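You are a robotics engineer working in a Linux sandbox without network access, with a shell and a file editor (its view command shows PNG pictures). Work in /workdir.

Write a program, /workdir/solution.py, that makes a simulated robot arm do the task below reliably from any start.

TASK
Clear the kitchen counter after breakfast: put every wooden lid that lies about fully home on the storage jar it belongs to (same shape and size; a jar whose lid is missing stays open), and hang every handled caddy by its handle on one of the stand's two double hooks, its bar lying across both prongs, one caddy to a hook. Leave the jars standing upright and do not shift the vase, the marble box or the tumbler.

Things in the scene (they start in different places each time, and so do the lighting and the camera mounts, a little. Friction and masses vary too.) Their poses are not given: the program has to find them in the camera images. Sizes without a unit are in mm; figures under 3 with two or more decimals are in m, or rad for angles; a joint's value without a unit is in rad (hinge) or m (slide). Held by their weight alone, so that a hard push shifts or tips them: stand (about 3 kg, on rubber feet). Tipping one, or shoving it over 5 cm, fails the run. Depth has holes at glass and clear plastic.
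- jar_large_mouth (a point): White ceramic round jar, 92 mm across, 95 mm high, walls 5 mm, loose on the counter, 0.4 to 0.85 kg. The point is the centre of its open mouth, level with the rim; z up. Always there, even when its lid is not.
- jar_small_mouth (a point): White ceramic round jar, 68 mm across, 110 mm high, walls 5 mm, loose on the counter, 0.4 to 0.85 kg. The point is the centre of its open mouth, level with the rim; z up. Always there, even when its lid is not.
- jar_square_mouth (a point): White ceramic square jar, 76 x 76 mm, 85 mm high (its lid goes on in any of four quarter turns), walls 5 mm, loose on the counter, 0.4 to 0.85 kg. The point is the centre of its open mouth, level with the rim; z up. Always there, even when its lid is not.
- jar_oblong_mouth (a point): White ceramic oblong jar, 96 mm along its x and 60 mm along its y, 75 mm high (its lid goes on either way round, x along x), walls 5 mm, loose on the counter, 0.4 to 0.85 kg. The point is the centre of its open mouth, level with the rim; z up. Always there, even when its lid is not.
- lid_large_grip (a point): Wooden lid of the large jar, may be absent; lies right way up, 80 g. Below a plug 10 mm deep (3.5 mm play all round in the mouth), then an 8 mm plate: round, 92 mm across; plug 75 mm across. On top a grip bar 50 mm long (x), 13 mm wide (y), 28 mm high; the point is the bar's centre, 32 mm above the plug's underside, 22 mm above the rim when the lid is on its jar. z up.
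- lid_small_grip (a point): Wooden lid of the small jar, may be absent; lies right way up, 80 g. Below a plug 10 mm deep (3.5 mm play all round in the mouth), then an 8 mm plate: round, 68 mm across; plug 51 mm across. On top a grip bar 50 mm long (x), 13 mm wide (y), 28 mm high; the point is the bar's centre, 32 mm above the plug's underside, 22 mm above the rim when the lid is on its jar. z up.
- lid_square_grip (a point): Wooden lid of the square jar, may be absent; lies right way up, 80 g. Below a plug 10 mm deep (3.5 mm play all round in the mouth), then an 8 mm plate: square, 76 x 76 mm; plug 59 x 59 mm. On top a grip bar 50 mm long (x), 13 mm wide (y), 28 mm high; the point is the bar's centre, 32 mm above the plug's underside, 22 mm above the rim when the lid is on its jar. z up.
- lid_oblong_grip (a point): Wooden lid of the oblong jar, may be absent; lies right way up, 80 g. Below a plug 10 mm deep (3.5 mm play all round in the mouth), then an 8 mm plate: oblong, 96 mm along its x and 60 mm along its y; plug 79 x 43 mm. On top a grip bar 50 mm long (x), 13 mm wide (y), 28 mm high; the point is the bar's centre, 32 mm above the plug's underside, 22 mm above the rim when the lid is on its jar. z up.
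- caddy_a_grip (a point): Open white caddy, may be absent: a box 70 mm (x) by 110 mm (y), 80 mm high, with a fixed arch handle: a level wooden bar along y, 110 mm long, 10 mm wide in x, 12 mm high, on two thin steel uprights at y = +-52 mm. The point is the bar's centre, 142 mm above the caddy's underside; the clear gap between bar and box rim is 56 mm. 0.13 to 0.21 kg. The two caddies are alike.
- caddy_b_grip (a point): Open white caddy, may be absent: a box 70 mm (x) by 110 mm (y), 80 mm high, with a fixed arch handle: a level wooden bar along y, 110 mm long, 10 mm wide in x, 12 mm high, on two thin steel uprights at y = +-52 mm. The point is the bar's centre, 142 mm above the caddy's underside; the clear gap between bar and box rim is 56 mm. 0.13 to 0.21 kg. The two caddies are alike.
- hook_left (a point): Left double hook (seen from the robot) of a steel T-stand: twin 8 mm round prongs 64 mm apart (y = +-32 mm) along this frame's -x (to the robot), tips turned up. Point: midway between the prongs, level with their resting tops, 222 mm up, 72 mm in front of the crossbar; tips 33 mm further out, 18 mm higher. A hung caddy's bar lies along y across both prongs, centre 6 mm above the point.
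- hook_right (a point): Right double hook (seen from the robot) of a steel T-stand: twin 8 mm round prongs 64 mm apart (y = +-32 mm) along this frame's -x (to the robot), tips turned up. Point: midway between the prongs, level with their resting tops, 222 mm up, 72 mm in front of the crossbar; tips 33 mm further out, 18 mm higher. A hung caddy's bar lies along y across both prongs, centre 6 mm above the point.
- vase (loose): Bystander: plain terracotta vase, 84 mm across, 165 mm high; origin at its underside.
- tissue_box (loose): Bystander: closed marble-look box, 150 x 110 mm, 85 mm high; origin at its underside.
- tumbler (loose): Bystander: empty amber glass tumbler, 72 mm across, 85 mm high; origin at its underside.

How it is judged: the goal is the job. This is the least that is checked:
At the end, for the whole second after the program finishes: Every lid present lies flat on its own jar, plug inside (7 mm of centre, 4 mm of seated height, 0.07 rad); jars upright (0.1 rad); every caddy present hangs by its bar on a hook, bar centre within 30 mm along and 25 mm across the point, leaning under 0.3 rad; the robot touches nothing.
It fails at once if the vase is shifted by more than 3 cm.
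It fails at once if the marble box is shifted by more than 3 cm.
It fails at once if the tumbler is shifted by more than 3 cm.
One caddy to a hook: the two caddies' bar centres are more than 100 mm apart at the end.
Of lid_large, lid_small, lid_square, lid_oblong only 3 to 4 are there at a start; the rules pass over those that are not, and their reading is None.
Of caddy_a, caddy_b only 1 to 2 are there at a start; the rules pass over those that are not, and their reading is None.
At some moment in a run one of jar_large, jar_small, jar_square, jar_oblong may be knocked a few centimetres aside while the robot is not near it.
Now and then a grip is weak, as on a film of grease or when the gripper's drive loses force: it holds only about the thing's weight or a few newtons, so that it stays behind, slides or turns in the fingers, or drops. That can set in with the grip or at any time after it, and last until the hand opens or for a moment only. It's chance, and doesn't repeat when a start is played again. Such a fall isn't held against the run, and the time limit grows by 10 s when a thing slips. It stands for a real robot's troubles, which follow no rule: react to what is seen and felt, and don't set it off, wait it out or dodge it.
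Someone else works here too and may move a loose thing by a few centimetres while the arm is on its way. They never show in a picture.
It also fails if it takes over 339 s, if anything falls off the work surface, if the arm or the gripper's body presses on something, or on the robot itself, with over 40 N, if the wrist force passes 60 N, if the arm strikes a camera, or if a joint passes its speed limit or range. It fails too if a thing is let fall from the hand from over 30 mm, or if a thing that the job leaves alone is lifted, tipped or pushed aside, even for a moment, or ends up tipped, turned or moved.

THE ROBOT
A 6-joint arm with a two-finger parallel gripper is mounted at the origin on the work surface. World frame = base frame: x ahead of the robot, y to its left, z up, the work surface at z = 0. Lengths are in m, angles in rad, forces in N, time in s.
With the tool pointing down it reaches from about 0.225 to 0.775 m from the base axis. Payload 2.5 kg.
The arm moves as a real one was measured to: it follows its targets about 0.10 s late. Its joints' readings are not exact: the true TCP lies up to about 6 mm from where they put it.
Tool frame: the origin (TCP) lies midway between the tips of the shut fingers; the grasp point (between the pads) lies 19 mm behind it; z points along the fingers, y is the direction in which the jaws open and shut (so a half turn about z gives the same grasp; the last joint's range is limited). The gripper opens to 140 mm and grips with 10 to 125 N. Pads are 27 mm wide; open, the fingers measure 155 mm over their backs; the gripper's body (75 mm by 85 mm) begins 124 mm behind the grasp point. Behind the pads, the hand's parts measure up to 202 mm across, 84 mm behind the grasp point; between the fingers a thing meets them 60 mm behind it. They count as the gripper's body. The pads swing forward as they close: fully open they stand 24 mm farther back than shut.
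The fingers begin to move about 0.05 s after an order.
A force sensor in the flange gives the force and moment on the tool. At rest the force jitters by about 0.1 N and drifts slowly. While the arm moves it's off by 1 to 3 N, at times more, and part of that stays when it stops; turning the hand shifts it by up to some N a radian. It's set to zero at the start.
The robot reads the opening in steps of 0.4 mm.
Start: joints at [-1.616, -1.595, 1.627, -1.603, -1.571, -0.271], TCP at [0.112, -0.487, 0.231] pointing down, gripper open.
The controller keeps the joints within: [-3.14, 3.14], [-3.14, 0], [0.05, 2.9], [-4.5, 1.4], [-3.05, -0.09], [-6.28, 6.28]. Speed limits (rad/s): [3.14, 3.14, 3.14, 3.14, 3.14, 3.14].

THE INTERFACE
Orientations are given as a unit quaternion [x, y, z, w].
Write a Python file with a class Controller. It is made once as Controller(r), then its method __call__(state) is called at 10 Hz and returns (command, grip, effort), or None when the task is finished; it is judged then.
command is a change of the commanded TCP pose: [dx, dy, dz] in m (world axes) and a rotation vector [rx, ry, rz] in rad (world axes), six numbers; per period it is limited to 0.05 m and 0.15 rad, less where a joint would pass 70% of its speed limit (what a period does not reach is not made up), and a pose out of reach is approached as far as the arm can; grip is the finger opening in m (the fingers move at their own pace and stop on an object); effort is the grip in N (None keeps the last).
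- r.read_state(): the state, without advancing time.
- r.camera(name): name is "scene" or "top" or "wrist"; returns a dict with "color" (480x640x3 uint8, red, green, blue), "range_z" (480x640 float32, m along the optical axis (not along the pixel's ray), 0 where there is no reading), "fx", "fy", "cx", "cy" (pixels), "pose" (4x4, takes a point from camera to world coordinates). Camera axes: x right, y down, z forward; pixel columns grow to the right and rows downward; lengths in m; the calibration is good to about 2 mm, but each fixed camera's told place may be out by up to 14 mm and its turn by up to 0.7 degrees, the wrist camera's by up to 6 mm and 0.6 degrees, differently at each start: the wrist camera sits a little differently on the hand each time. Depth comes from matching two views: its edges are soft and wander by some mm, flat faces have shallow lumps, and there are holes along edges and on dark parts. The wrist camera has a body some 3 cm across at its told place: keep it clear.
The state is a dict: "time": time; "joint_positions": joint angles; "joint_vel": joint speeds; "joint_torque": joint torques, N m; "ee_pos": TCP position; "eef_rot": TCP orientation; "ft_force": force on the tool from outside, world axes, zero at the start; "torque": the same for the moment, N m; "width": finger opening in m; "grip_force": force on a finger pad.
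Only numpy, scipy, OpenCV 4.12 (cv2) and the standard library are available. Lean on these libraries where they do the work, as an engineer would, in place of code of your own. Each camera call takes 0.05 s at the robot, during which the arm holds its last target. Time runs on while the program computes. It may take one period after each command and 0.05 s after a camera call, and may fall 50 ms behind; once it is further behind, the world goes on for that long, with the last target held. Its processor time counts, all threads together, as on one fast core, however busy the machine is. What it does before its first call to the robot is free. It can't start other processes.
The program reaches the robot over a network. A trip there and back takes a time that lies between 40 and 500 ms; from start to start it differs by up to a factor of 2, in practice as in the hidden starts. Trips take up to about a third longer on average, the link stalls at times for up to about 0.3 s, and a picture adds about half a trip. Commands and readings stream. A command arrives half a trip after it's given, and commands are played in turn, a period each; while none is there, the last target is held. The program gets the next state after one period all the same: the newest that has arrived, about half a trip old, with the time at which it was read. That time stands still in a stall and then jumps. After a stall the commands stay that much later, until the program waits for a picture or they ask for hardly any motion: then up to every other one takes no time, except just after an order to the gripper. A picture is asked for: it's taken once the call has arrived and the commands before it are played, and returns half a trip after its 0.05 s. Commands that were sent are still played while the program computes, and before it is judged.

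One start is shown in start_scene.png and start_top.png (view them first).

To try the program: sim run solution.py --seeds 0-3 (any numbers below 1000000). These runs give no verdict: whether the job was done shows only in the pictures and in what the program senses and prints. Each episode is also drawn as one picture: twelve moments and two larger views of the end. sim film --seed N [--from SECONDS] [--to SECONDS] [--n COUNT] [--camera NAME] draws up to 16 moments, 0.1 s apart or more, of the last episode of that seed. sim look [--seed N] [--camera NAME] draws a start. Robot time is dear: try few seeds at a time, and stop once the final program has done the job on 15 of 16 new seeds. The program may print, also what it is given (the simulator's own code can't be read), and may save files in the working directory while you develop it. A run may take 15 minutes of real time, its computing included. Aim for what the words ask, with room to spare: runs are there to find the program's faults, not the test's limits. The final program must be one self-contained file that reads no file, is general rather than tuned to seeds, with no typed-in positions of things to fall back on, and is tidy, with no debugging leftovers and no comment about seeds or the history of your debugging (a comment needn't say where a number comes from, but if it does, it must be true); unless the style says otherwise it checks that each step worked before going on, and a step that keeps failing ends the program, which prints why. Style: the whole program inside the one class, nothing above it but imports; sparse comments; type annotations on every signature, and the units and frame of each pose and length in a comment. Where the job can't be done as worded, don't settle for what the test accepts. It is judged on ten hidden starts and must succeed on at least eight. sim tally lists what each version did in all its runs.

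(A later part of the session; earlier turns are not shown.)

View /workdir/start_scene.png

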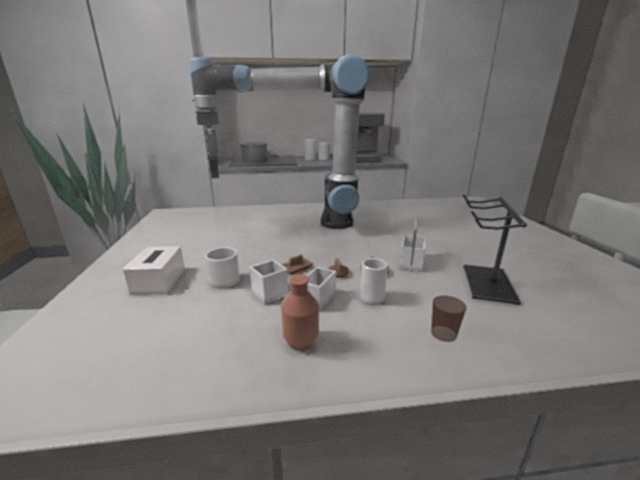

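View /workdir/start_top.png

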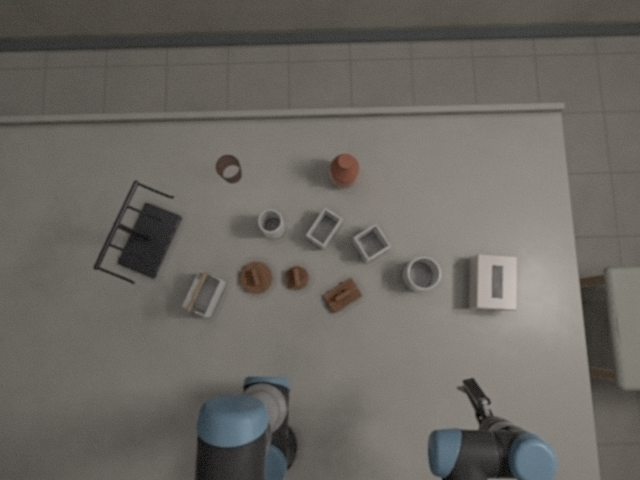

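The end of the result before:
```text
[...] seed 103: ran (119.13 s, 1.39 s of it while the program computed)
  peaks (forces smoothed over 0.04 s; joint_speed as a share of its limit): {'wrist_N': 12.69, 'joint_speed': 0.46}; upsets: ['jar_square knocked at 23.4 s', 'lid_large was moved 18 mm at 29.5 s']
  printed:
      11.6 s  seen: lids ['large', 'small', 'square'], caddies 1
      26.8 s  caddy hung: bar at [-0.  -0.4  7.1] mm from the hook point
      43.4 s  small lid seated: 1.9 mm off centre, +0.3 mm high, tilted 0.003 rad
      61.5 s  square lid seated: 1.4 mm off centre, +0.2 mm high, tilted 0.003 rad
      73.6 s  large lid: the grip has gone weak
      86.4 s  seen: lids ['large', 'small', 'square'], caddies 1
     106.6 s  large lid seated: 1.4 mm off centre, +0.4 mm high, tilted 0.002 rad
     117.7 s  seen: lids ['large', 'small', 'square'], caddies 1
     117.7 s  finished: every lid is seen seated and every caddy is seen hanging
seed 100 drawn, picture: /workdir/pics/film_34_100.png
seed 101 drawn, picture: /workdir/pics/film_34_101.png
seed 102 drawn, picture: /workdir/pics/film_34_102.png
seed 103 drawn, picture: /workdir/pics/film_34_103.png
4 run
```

```bash
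cd /workdir; sim run solution.py --seeds 104-109
```

```text
seed 104: ran (121.47 s, 1.55 s of it while the program computed)
  peaks (forces smoothed over 0.04 s; joint_speed as a share of its limit): {'wrist_N': 10.99, 'joint_speed': 0.54}; upsets: ['jar_large knocked at 29.0 s']
  printed:
      11.4 s  seen: lids ['large', 'oblong', 'small', 'square'], caddies 2
      25.3 s  caddy hung: bar at [ 0.4 -0.3  6.8] mm from the hook point
      40.9 s  caddy hung: bar at [ 0.1 -1.2  6.7] mm from the hook point
      57.5 s  large lid seated: 0.8 mm off centre, +0.2 mm high, tilted 0.001 rad
      72.9 s  small lid seated: 1.1 mm off centre, +0.2 mm high, tilted 0.002 rad
      91.2 s  square lid seated: 1.1 mm off centre, +0.1 mm high, tilted 0.003 rad
     109.2 s  oblong lid seated: 1.0 mm off centre, -0.0 mm high, tilted 0.003 rad
     120.1 s  seen: lids ['large', 'oblong', 'small', 'square'], caddies 2
     120.1 s  finished: every lid is seen seated and every caddy is seen hanging
seed 105: ran (100.82 s, 1.28 s of it while the program computed)
  peaks (forces smoothed over 0.04 s; joint_speed as a share of its limit): {'wrist_N': 10.56, 'joint_speed': 0.55}; upsets: ['jar_small knocked at 29.1 s', 'lid_large was moved 29 mm at 43.6 s']
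  printed:
      11.0 s  seen: lids ['large', 'oblong', 'square'], caddies 2
      25.2 s  caddy hung: bar at [ 0.6 -1.7  6.4] mm from the hook point
      39.4 s  caddy hung: bar at [ 0.4 -1.   6.5] mm from the hook point
      54.5 s  oblong lid seated: 1.1 mm off centre, +0.1 mm high, tilted 0.003 rad
      69.5 s  square lid seated: 1.0 mm off centre, +0.1 mm high, tilted 0.002 rad
      87.6 s  large lid seated: 1.0 mm off centre, +0.1 mm high, tilted 0.001 rad
      99.4 s  seen: lids ['large', 'oblong', 'square'], caddies 2
      99.4 s  finished: every lid is seen seated and every caddy is seen hanging
seed 106: ran (102.58 s, 1.28 s of it while the program computed)
  peaks (forces smoothed over 0.04 s; joint_speed as a share of its limit): {'wrist_N': 11.27, 'joint_speed': 0.56}; upsets: ['jar_small knocked at 45.1 s']
  printed:
      11.6 s  seen: lids ['large', 'oblong', 'small'], caddies 2
      25.8 s  caddy hung: bar at [ 0.9 -1.   5.9] mm from the hook point
      40.3 s  caddy hung: bar at [ 0.5 -0.3  5.9] mm from the hook point
      56.1 s  small lid seated: 1.8 mm off centre, -0.3 mm high, tilted 0.001 rad
      71.9 s  large lid seated: 1.4 mm off centre, -0.1 mm high, tilted 0.003 rad
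      89.9 s  oblong lid seated: 1.5 mm off centre, -0.1 mm high, tilted 0.002 rad
     101.2 s  seen: lids ['large', 'oblong', 'small'], caddies 2
     101.2 s  finished: every lid is seen seated and every caddy is seen hanging
seed 107: ran (136.28 s, 1.7 s of it while the program computed)
  peaks (forces smoothed over 0.04 s; joint_speed as a share of its limit): {'wrist_N': 13.64, 'joint_speed': 0.5}; upsets: ['jar_small knocked at 51.3 s']
  printed:
      11.1 s  seen: lids ['large', 'oblong', 'small', 'square'], caddies 2
      24.9 s  caddy hung: bar at [ 0.3 -0.9  6.5] mm from the hook point
      39.2 s  caddy hung: bar at [ 0.2 -1.   6.4] mm from the hook point
      54.0 s  large lid seated: 1.0 mm off centre, +0.2 mm high, tilted 0.000 rad
      69.1 s  square lid seated: 1.3 mm off centre, +0.1 mm high, tilted 0.001 rad
      86.0 s  oblong lid seated: 0.8 mm off centre, -0.0 mm high, tilted 0.001 rad
      93.7 s  small lid: the grip has gone weak
     105.9 s  seen: lids ['large', 'oblong', 'small', 'square'], caddies 2
     124.2 s  small lid seated: 1.0 mm off centre, +0.1 mm high, tilted 0.004 rad
     134.9 s  seen: lids ['large', 'oblong', 'small', 'square'], caddies 2
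     134.9 s  finished: every lid is seen seated and every caddy is seen hanging
seed 108: ran (160.04 s, 1.92 s of it while the program computed)
  peaks (forces smoothed over 0.04 s; joint_speed as a share of its limit): {'wrist_N': 14.74, 'joint_speed': 0.5}; upsets: ['lid_large was moved 27 mm at 47.7 s', 'jar_small knocked at 53.9 s']
  printed:
      11.6 s  seen: lids ['large', 'small', 'square'], caddies 2
      27.1 s  caddy hung: bar at [ 0.4 -0.6  6.6] mm from the hook point
      43.5 s  caddy hung: bar at [ 0.6 -0.4  6.5] mm from the hook point
      59.6 s  square lid seated: 1.0 mm off centre, +0.1 mm high, tilted 0.004 rad
      70.1 s  large lid: the grip has gone weak
      83.6 s  seen: lids ['large', 'small', 'square'], caddies 2
      99.2 s  large lid: the grip has gone weak
     112.0 s  seen: lids ['large', 'small', 'square'], caddies 2
     128.2 s  large lid seated: 1.1 mm off centre, +0.2 mm high, tilted 0.004 rad
     147.4 s  small lid seated: 1.5 mm off centre, +0.2 mm high, tilted 0.005 rad
     158.6 s  seen: lids ['large', 'small', 'square'], caddies 2
     158.6 s  finished: every lid is seen seated and every caddy is seen hanging
seed 109: ran (153.55 s, 2.12 s of it while the program computed)
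  peaks (forces smoothed over 0.04 s; joint_speed as a share of its limit): {'wrist_N': 12.13, 'joint_speed': 0.49}
  printed:
      11.2 s  seen: lids ['large', 'oblong', 'small', 'square'], caddies 2
      25.3 s  caddy hung: bar at [ 0.1 -1.6  6.8] mm from the hook point
      39.3 s  caddy hung: bar at [ 0.7 -1.1  6.7] mm from the hook point
      46.7 s  square lid: the grip has gone weak
      59.1 s  seen: lids ['large', 'oblong', 'small', 'square'], caddies 2
      66.4 s  square lid: the grip has gone weak
      79.1 s  seen: lids ['large', 'oblong', 'small', 'square'], caddies 2
      96.2 s  square lid seated: 1.1 mm off centre, +0.0 mm high, tilted 0.003 rad
     111.7 s  large lid seated: 1.1 mm off centre, +0.3 mm high, tilted 0.003 rad
     126.3 s  small lid seated: 1.6 mm off centre, +0.2 mm high, tilted 0.006 rad
     141.1 s  oblong lid seated: 1.0 mm off centre, +0.3 mm high, tilted 0.002 rad
     152.2 s  seen: lids ['large', 'oblong', 'small', 'square'], caddies 2
     152.2 s  finished: every lid is seen seated and every caddy is seen hanging
seed 104 drawn, picture: /workdir/pics/film_40_104.png
seed 105 drawn, picture: /workdir/pics/film_40_105.png
seed 106 drawn, picture: /workdir/pics/film_40_106.png
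seed 107 drawn, picture: /workdir/pics/film_40_107.png
seed 108 drawn, picture: /workdir/pics/film_40_108.png
seed 109 drawn, picture: /workdir/pics/film_40_109.png
6 run
```

```bash
cd /workdir; sim run solution.py --seeds 110-115; python3 -c "
import cv2,glob,numpy as np
ims=[]
for s in range(100,116):
    im=cv2.imread(glob.glob(f'pics/film_*_{s}.png')[0])[775:1025,640:1120];im=cv2.resize(im,None,fx=2,fy=2,interpolation=cv2.INTER_CUBIC);cv2.putText(im,str(s),(860,40),0,1,(0,0,255),2);ims.append(im)
for j in (0,1): cv2.imwrite(f'm{j}.png',np.vstack([np.hstack(ims[i:i+2]) for i in range(8*j,8*j+8,2)]))"; sim tally
```

View /workdir/m0.png

View /workdir/m1.png

```text
seed 110: ran (155.43 s, 2.22 s of it while the program computed)
  peaks (forces smoothed over 0.04 s; joint_speed as a share of its limit): {'wrist_N': 12.76, 'joint_speed': 0.54}; upsets: ['jar_square knocked at 48.8 s']
  printed:
      11.2 s  seen: lids ['large', 'oblong', 'small', 'square'], caddies 1
      23.5 s  caddy hung: bar at [ 0.3 -0.6  7.2] mm from the hook point
      39.7 s  small lid seated: 1.6 mm off centre, +0.4 mm high, tilted 0.003 rad
      57.8 s  square lid seated: 0.8 mm off centre, +0.2 mm high, tilted 0.003 rad
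      69.1 s  large lid: the grip has gone weak
      81.1 s  seen: lids ['large', 'oblong', 'small', 'square'], caddies 1
      98.7 s  large lid seated: 1.1 mm off centre, +0.4 mm high, tilted 0.002 rad
     107.3 s  oblong lid: the grip has gone weak
     122.8 s  seen: lids ['large', 'oblong', 'small', 'square'], caddies 1
     142.9 s  oblong lid seated: 1.1 mm off centre, +0.5 mm high, tilted 0.006 rad
     154.0 s  seen: lids ['large', 'oblong', 'small', 'square'], caddies 1
     154.0 s  finished: every lid is seen seated and every caddy is seen hanging
seed 111: ran (101.7 s, 1.36 s of it while the program computed)
  peaks (forces smoothed over 0.04 s; joint_speed as a share of its limit): {'wrist_N': 9.97, 'joint_speed': 0.54}; upsets: ['jar_large knocked at 12.8 s']
  printed:
      11.0 s  seen: lids ['large', 'oblong', 'square'], caddies 2
      24.6 s  caddy hung: bar at [ 0.4 -0.8  5.1] mm from the hook point
      38.5 s  caddy hung: bar at [-0.  -1.1  5.2] mm from the hook point
      54.6 s  square lid seated: 1.4 mm off centre, -0.5 mm high, tilted 0.002 rad
      71.3 s  large lid seated: 1.2 mm off centre, -0.3 mm high, tilted 0.003 rad
      89.8 s  oblong lid seated: 0.9 mm off centre, -0.3 mm high, tilted 0.002 rad
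     100.3 s  seen: lids ['large', 'oblong', 'square'], caddies 2
     100.3 s  finished: every lid is seen seated and every caddy is seen hanging
seed 112: ran (129.06 s, 1.95 s of it while the program computed)
  peaks (forces smoothed over 0.04 s; joint_speed as a share of its limit): {'wrist_N': 12.04, 'joint_speed': 0.52}; upsets: ['jar_large knocked at 53.7 s']
  printed:
      11.4 s  seen: lids ['large', 'oblong', 'small', 'square'], caddies 2
      25.8 s  caddy hung: bar at [ 0.3 -1.8  5.2] mm from the hook point
      41.7 s  caddy hung: bar at [ 0.1 -0.7  5.2] mm from the hook point
      60.4 s  small lid seated: 1.0 mm off centre, -0.6 mm high, tilted 0.005 rad
      79.1 s  oblong lid seated: 1.0 mm off centre, -0.5 mm high, tilted 0.002 rad
      97.4 s  square lid seated: 1.0 mm off centre, -0.5 mm high, tilted 0.004 rad
     116.7 s  large lid seated: 0.8 mm off centre, -0.4 mm high, tilted 0.002 rad
     127.7 s  seen: lids ['large', 'oblong', 'small', 'square'], caddies 2
     127.7 s  finished: every lid is seen seated and every caddy is seen hanging
seed 113: ran (113.29 s, 1.44 s of it while the program computed)
  peaks (forces smoothed over 0.04 s; joint_speed as a share of its limit): {'wrist_N': 12.3, 'joint_speed': 0.56}
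  printed:
      11.6 s  seen: lids ['large', 'oblong', 'small', 'square'], caddies 1
      26.0 s  caddy hung: bar at [-0.  -0.8  6.5] mm from the hook point
      44.8 s  small lid seated: 1.4 mm off centre, +0.1 mm high, tilted 0.006 rad
      62.2 s  square lid seated: 0.8 mm off centre, +0.1 mm high, tilted 0.004 rad
      82.3 s  oblong lid seated: 0.8 mm off centre, +0.0 mm high, tilted 0.002 rad
     100.9 s  large lid seated: 1.2 mm off centre, +0.2 mm high, tilted 0.002 rad
     111.9 s  seen: lids ['large', 'oblong', 'small', 'square'], caddies 1
     111.9 s  finished: every lid is seen seated and every caddy is seen hanging
seed 114: ran (106.28 s, 1.58 s of it while the program computed)
  peaks (forces smoothed over 0.04 s; joint_speed as a share of its limit): {'wrist_N': 11.17, 'joint_speed': 0.42}; upsets: ['jar_large knocked at 8.9 s']
  printed:
      11.0 s  seen: lids ['large', 'oblong', 'small'], caddies 1
      24.0 s  caddy hung: bar at [ 1.3 -0.3  5.1] mm from the hook point
      31.9 s  small lid: the grip has gone weak
      43.6 s  seen: lids ['large', 'oblong', 'small'], caddies 1
      59.8 s  small lid seated: 1.4 mm off centre, -0.6 mm high, tilted 0.002 rad
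      76.6 s  oblong lid seated: 1.3 mm off centre, -0.4 mm high, tilted 0.002 rad
      94.3 s  large lid seated: 1.3 mm off centre, -0.5 mm high, tilted 0.002 rad
     104.9 s  seen: lids ['large', 'oblong', 'small'], caddies 1
     104.9 s  finished: every lid is seen seated and every caddy is seen hanging
seed 115: ran (154.14 s, 2.05 s of it while the program computed)
  peaks (forces smoothed over 0.04 s; joint_speed as a share of its limit): {'wrist_N': 12.05, 'joint_speed': 0.52}; upsets: ['jar_large knocked at 34.2 s']
  printed:
      11.7 s  seen: lids ['large', 'oblong', 'small', 'square'], caddies 2
      25.8 s  caddy hung: bar at [ 0.1 -1.3  5.2] mm from the hook point
      42.3 s  caddy hung: bar at [ 0.5 -1.5  5.1] mm from the hook point
      58.1 s  small lid seated: 1.4 mm off centre, -0.6 mm high, tilted 0.007 rad
      73.1 s  large lid seated: 1.4 mm off centre, -0.5 mm high, tilted 0.000 rad
      92.6 s  square lid seated: 1.4 mm off centre, -0.5 mm high, tilted 0.003 rad
     105.3 s  oblong lid: the grip has gone weak
     120.2 s  seen: lids ['large', 'oblong', 'small', 'square'], caddies 2
     141.6 s  oblong lid seated: 0.7 mm off centre, -0.5 mm high, tilted 0.003 rad
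     152.7 s  seen: lids ['large', 'oblong', 'small', 'square'], caddies 2
     152.7 s  finished: every lid is seen seated and every caddy is seen hanging
seed 110 drawn, picture: /workdir/pics/film_46_110.png
seed 111 drawn, picture: /workdir/pics/film_46_111.png
seed 112 drawn, picture: /workdir/pics/film_46_112.png
seed 113 drawn, picture: /workdir/pics/film_46_113.png
seed 114 drawn, picture: /workdir/pics/film_46_114.png
seed 115 drawn, picture: /workdir/pics/film_46_115.png
6 run
version 1, probe0.py: 1 runs, on seeds 3; peak wrist force 0 N, highest fall 0 mm, largest shift of a thing to be left alone 0 mm
version 2, probe1.py: 1 runs, on seeds 3; peak wrist force 3 N, highest fall 0 mm, largest shift of a thing to be left alone 0 mm
version 3, probe2.py: 4 runs, on seeds 3-6; peak wrist force 57 N, highest fall 0 mm, largest shift of a thing to be left alone 0 mm
version 4, probe0.py: 6 runs, on seeds 4-9; peak wrist force 0 N, highest fall 0 mm, largest shift of a thing to be left alone 0 mm
version 5, probe0.py: 4 runs, on seeds 3-6; peak wrist force 0 N, highest fall 0 mm, largest shift of a thing to be left alone 0 mm
version 6, dbg.py: 1 runs, on seeds 3; peak wrist force 12 N, highest fall 0 mm, largest shift of a thing to be left alone 0 mm
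version 7, dbg.py: 7 runs, on seeds 0-2,4-7; peak wrist force 13 N, highest fall 0 mm, largest shift of a thing to be left alone 0 mm
version 8, inj.py: 2 runs, on seeds 10-11; peak wrist force 12 N, highest fall 6 mm, largest shift of a thing to be left alone 0 mm
version 9, dbg.py: 4 runs, on seeds 12-15; peak wrist force 14 N, highest fall 0 mm, largest shift of a thing to be left alone 0 mm
version 10, solution.py as it stands: 16 runs, on seeds 100-115; peak wrist force 15 N, highest fall 0 mm, largest shift of a thing to be left alone 0 mm
```

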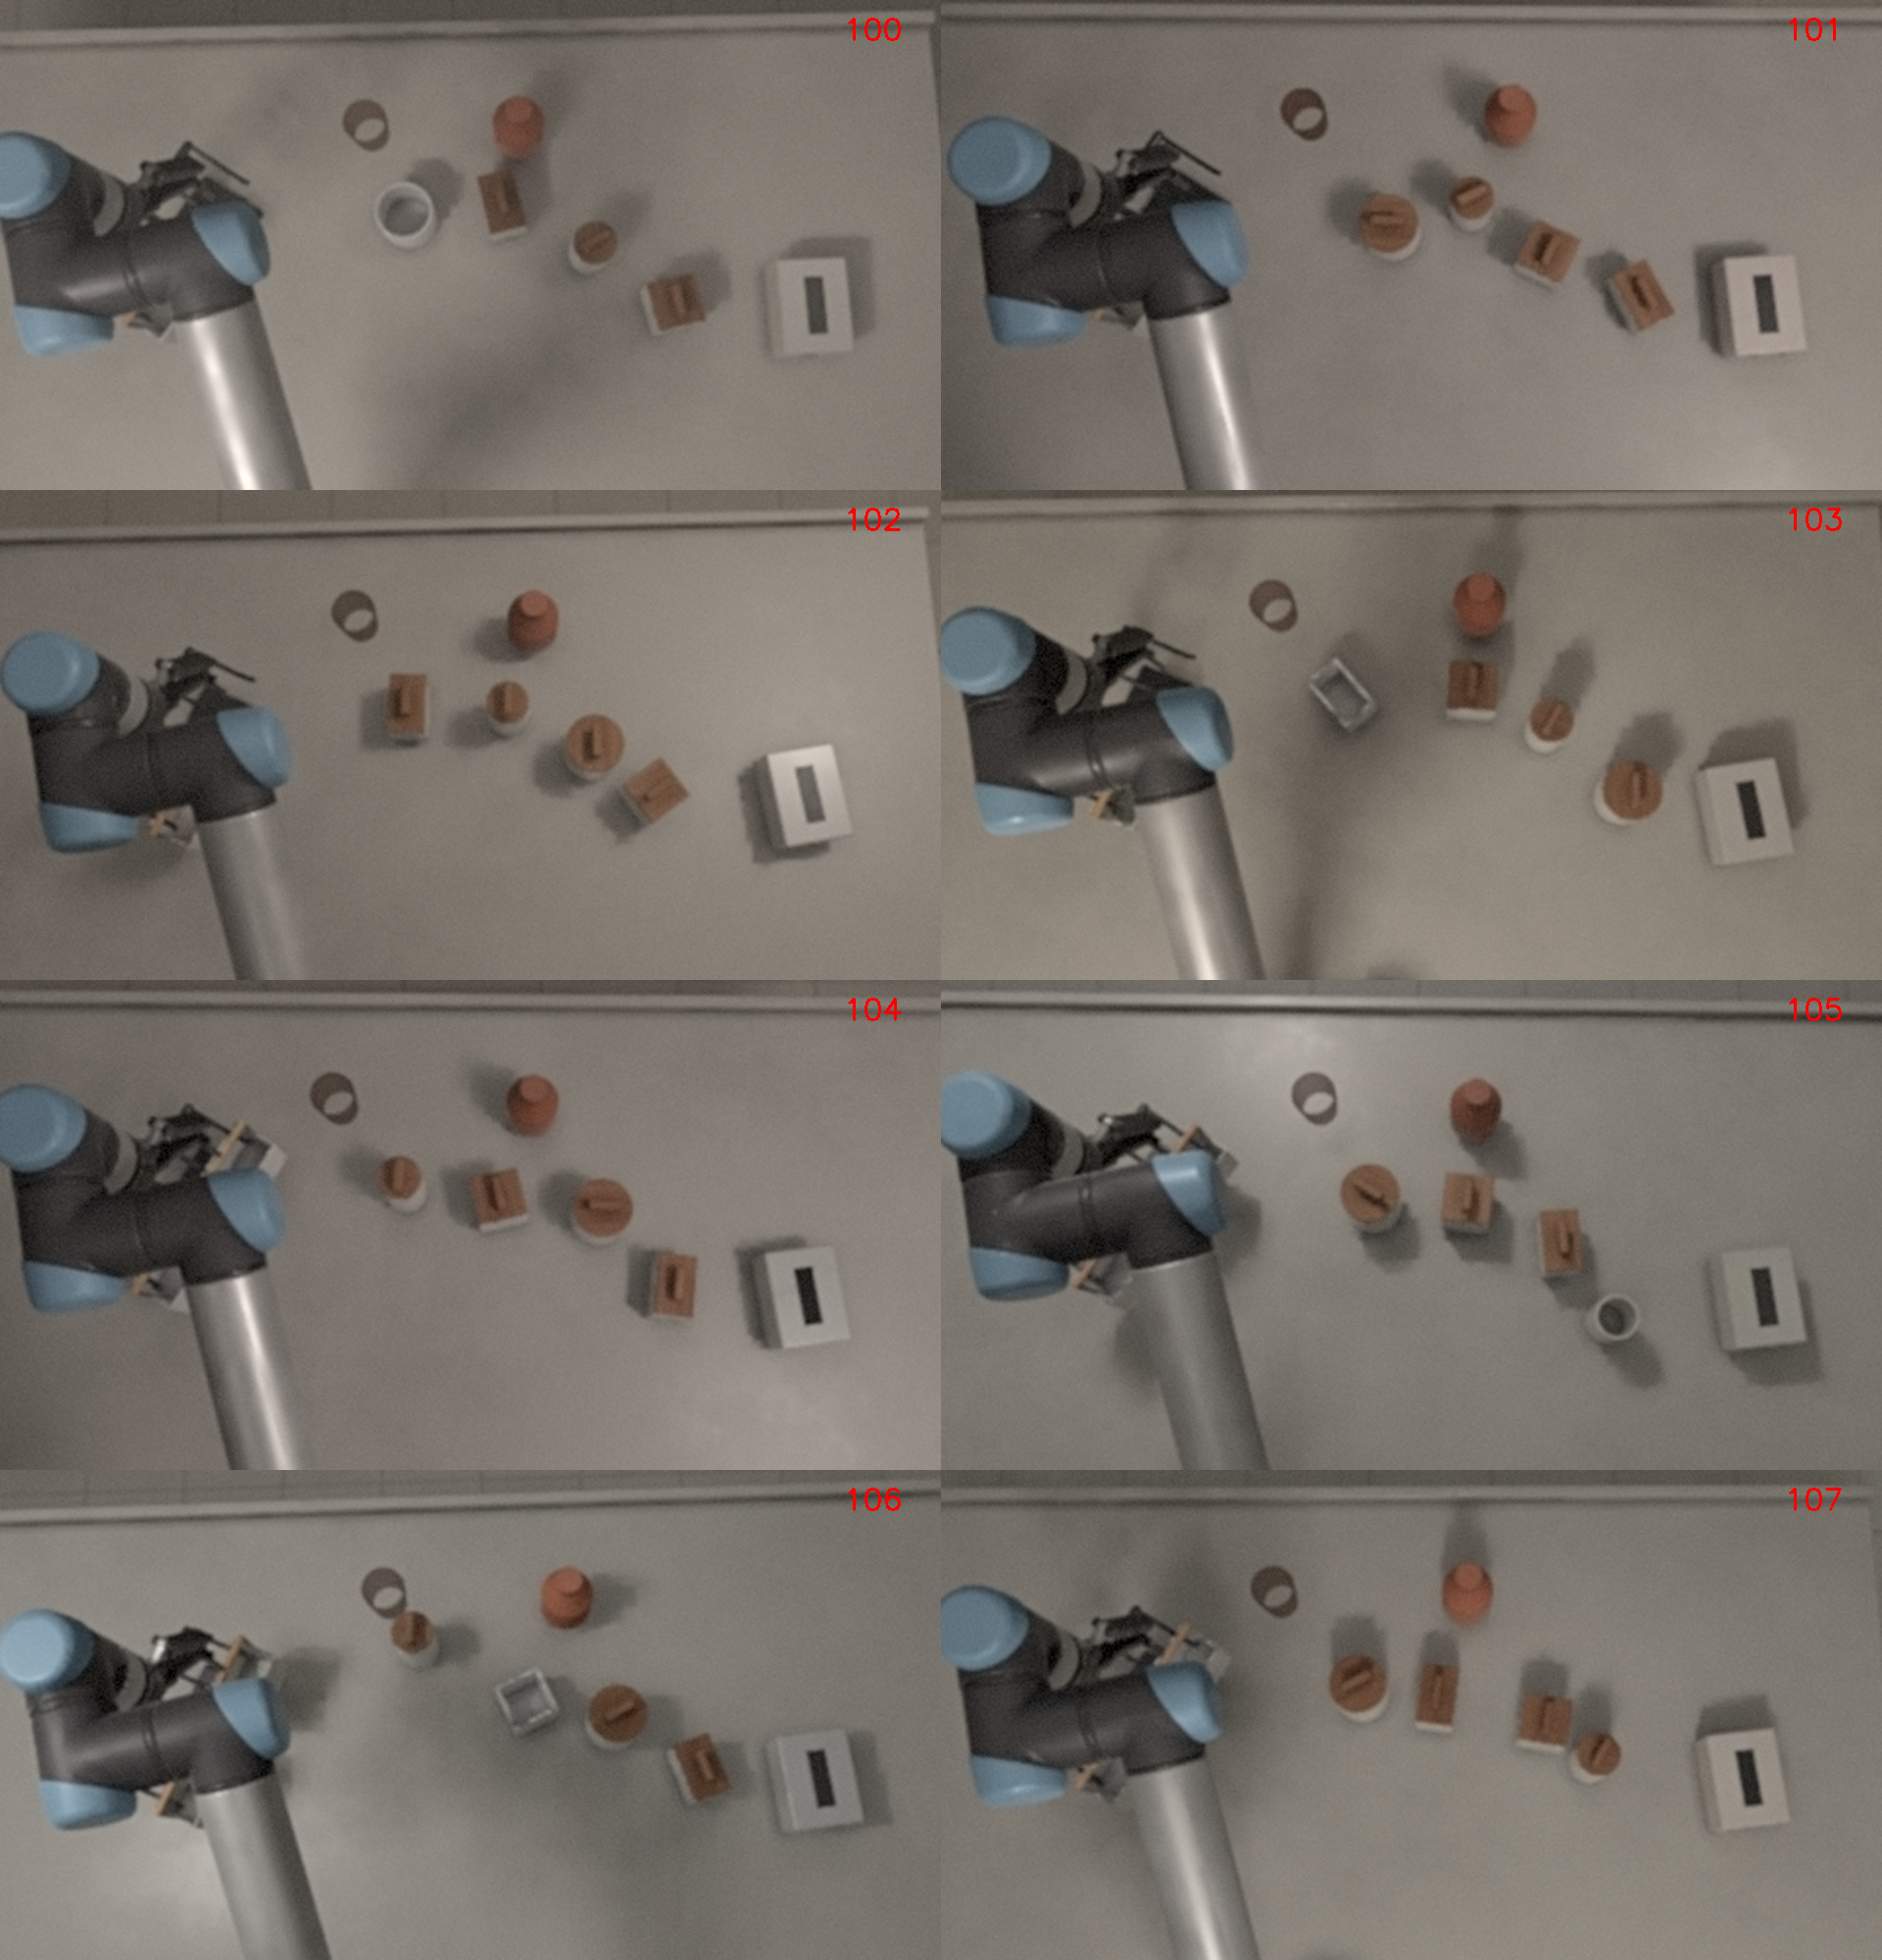

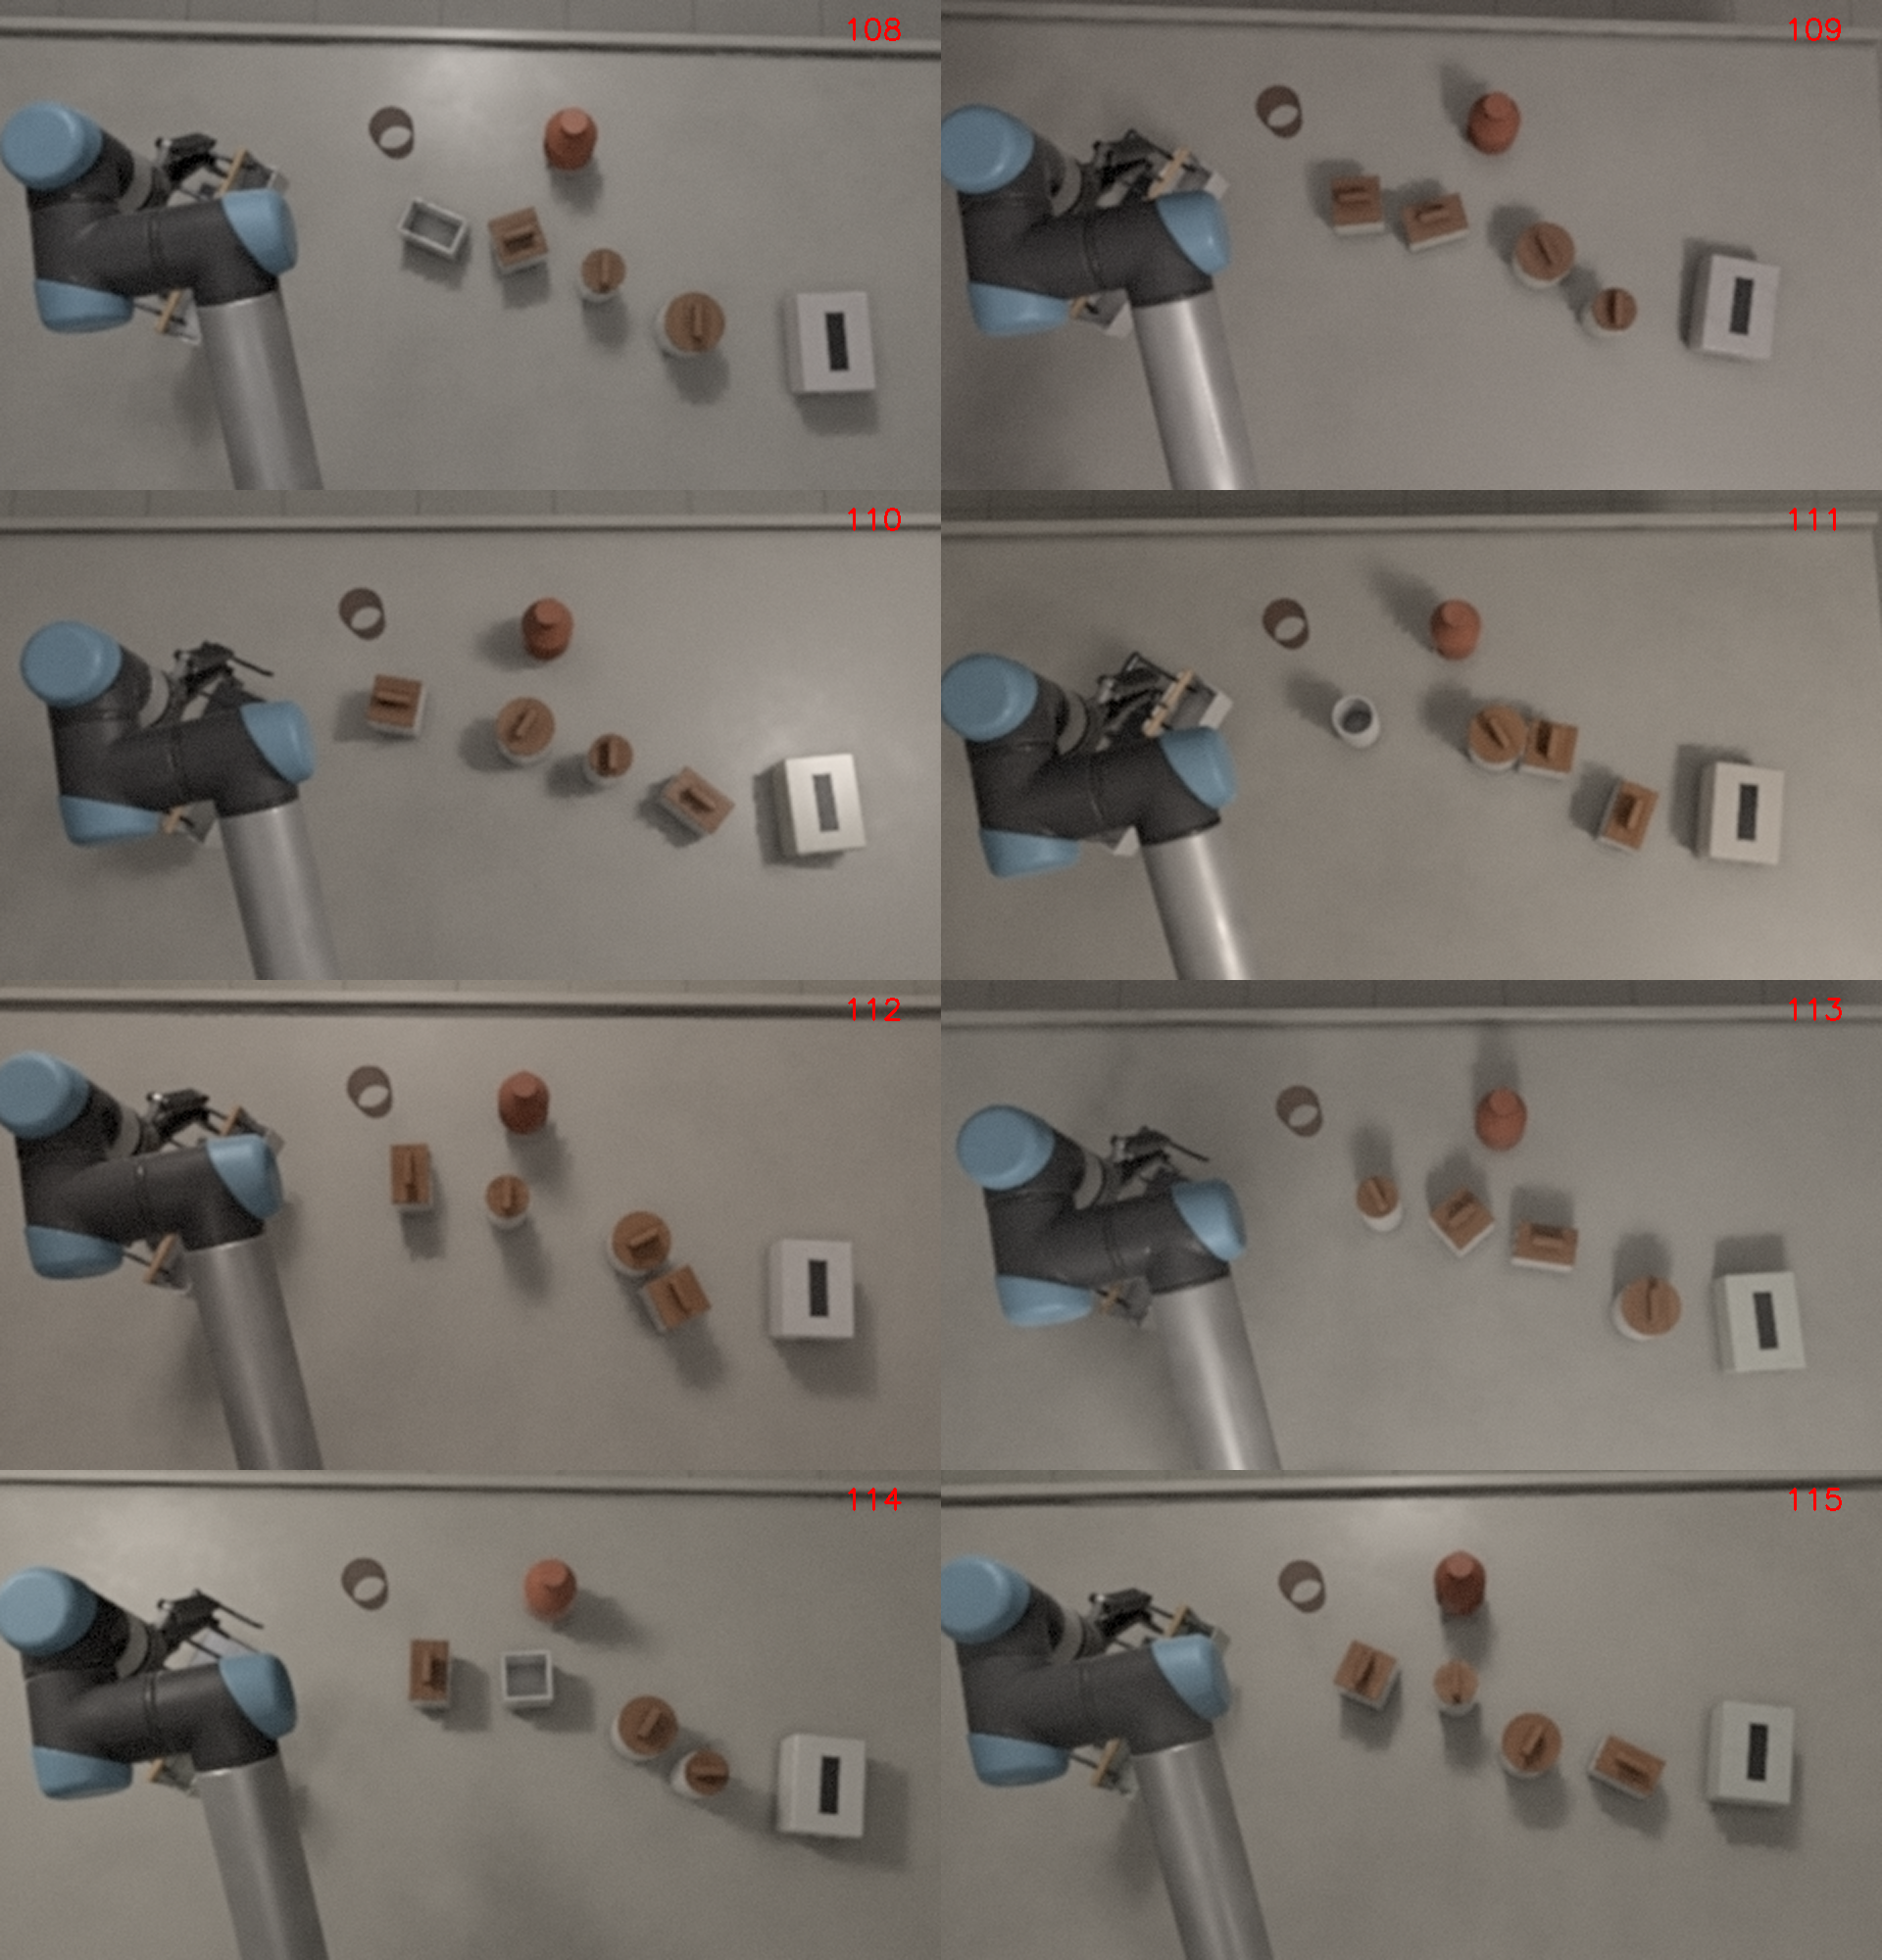

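```bash
cd /workdir; python3 -c "
import cv2,glob,numpy as np,ast
ims=[cv2.resize(cv2.imread(glob.glob(f'pics/film_*_{s}.png')[0])[675:,:600],(480,360)) for s in range(100,116)]
cv2.imwrite('m.png',np.vstack([np.hstack(ims[i:i+4]) for i in range(0,16,4)]))
t=ast.parse(open('solution.py').read());print({type(n).__name__ for n in t.body})
print([n.name for n in ast.walk(t) if isinstance(n,ast.FunctionDef) and (n.returns is None or any(a.annotation is None and a.arg!='self' for a in n.args.args))],sum(isinstance(n,ast.Lambda) for n in ast.walk(t)))"; grep -niE "seed|debug|open\(|pickle" solution.py; wc -l solution.py; mkdir -p dev; mv a?.py probe?.py dbg* inj* u.py m?.png dev/; rm -rf data __pycache__; ls
```

View /workdir/m.png

```text
{'ImportFrom', 'ClassDef', 'Import'}
[] 0
893 solution.py
dev
m.png
pics
solution.py
start_scene.png
start_top.png
```

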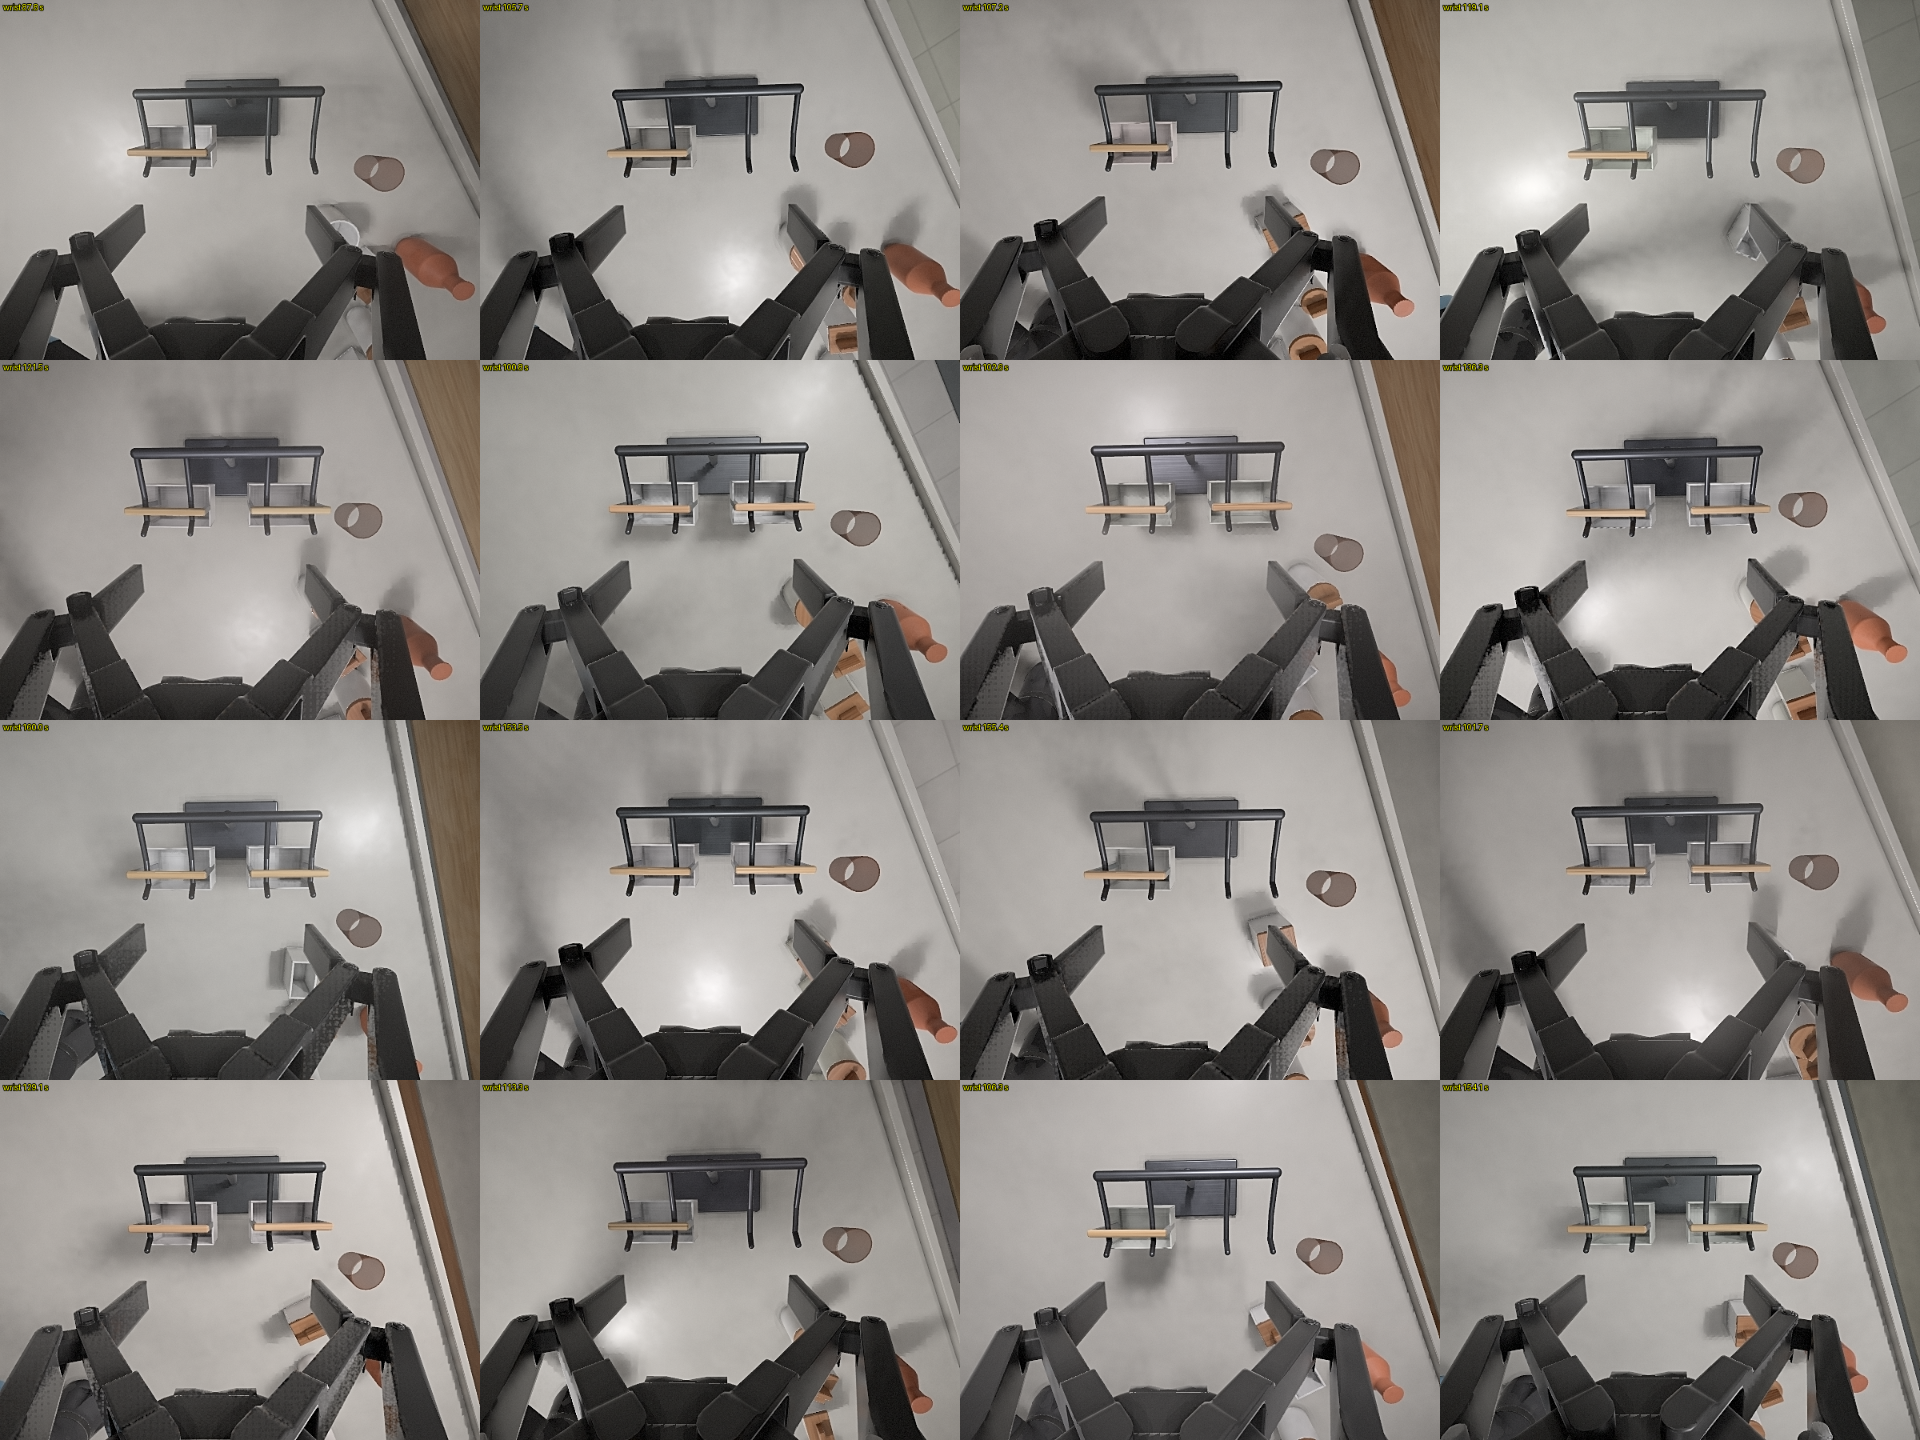

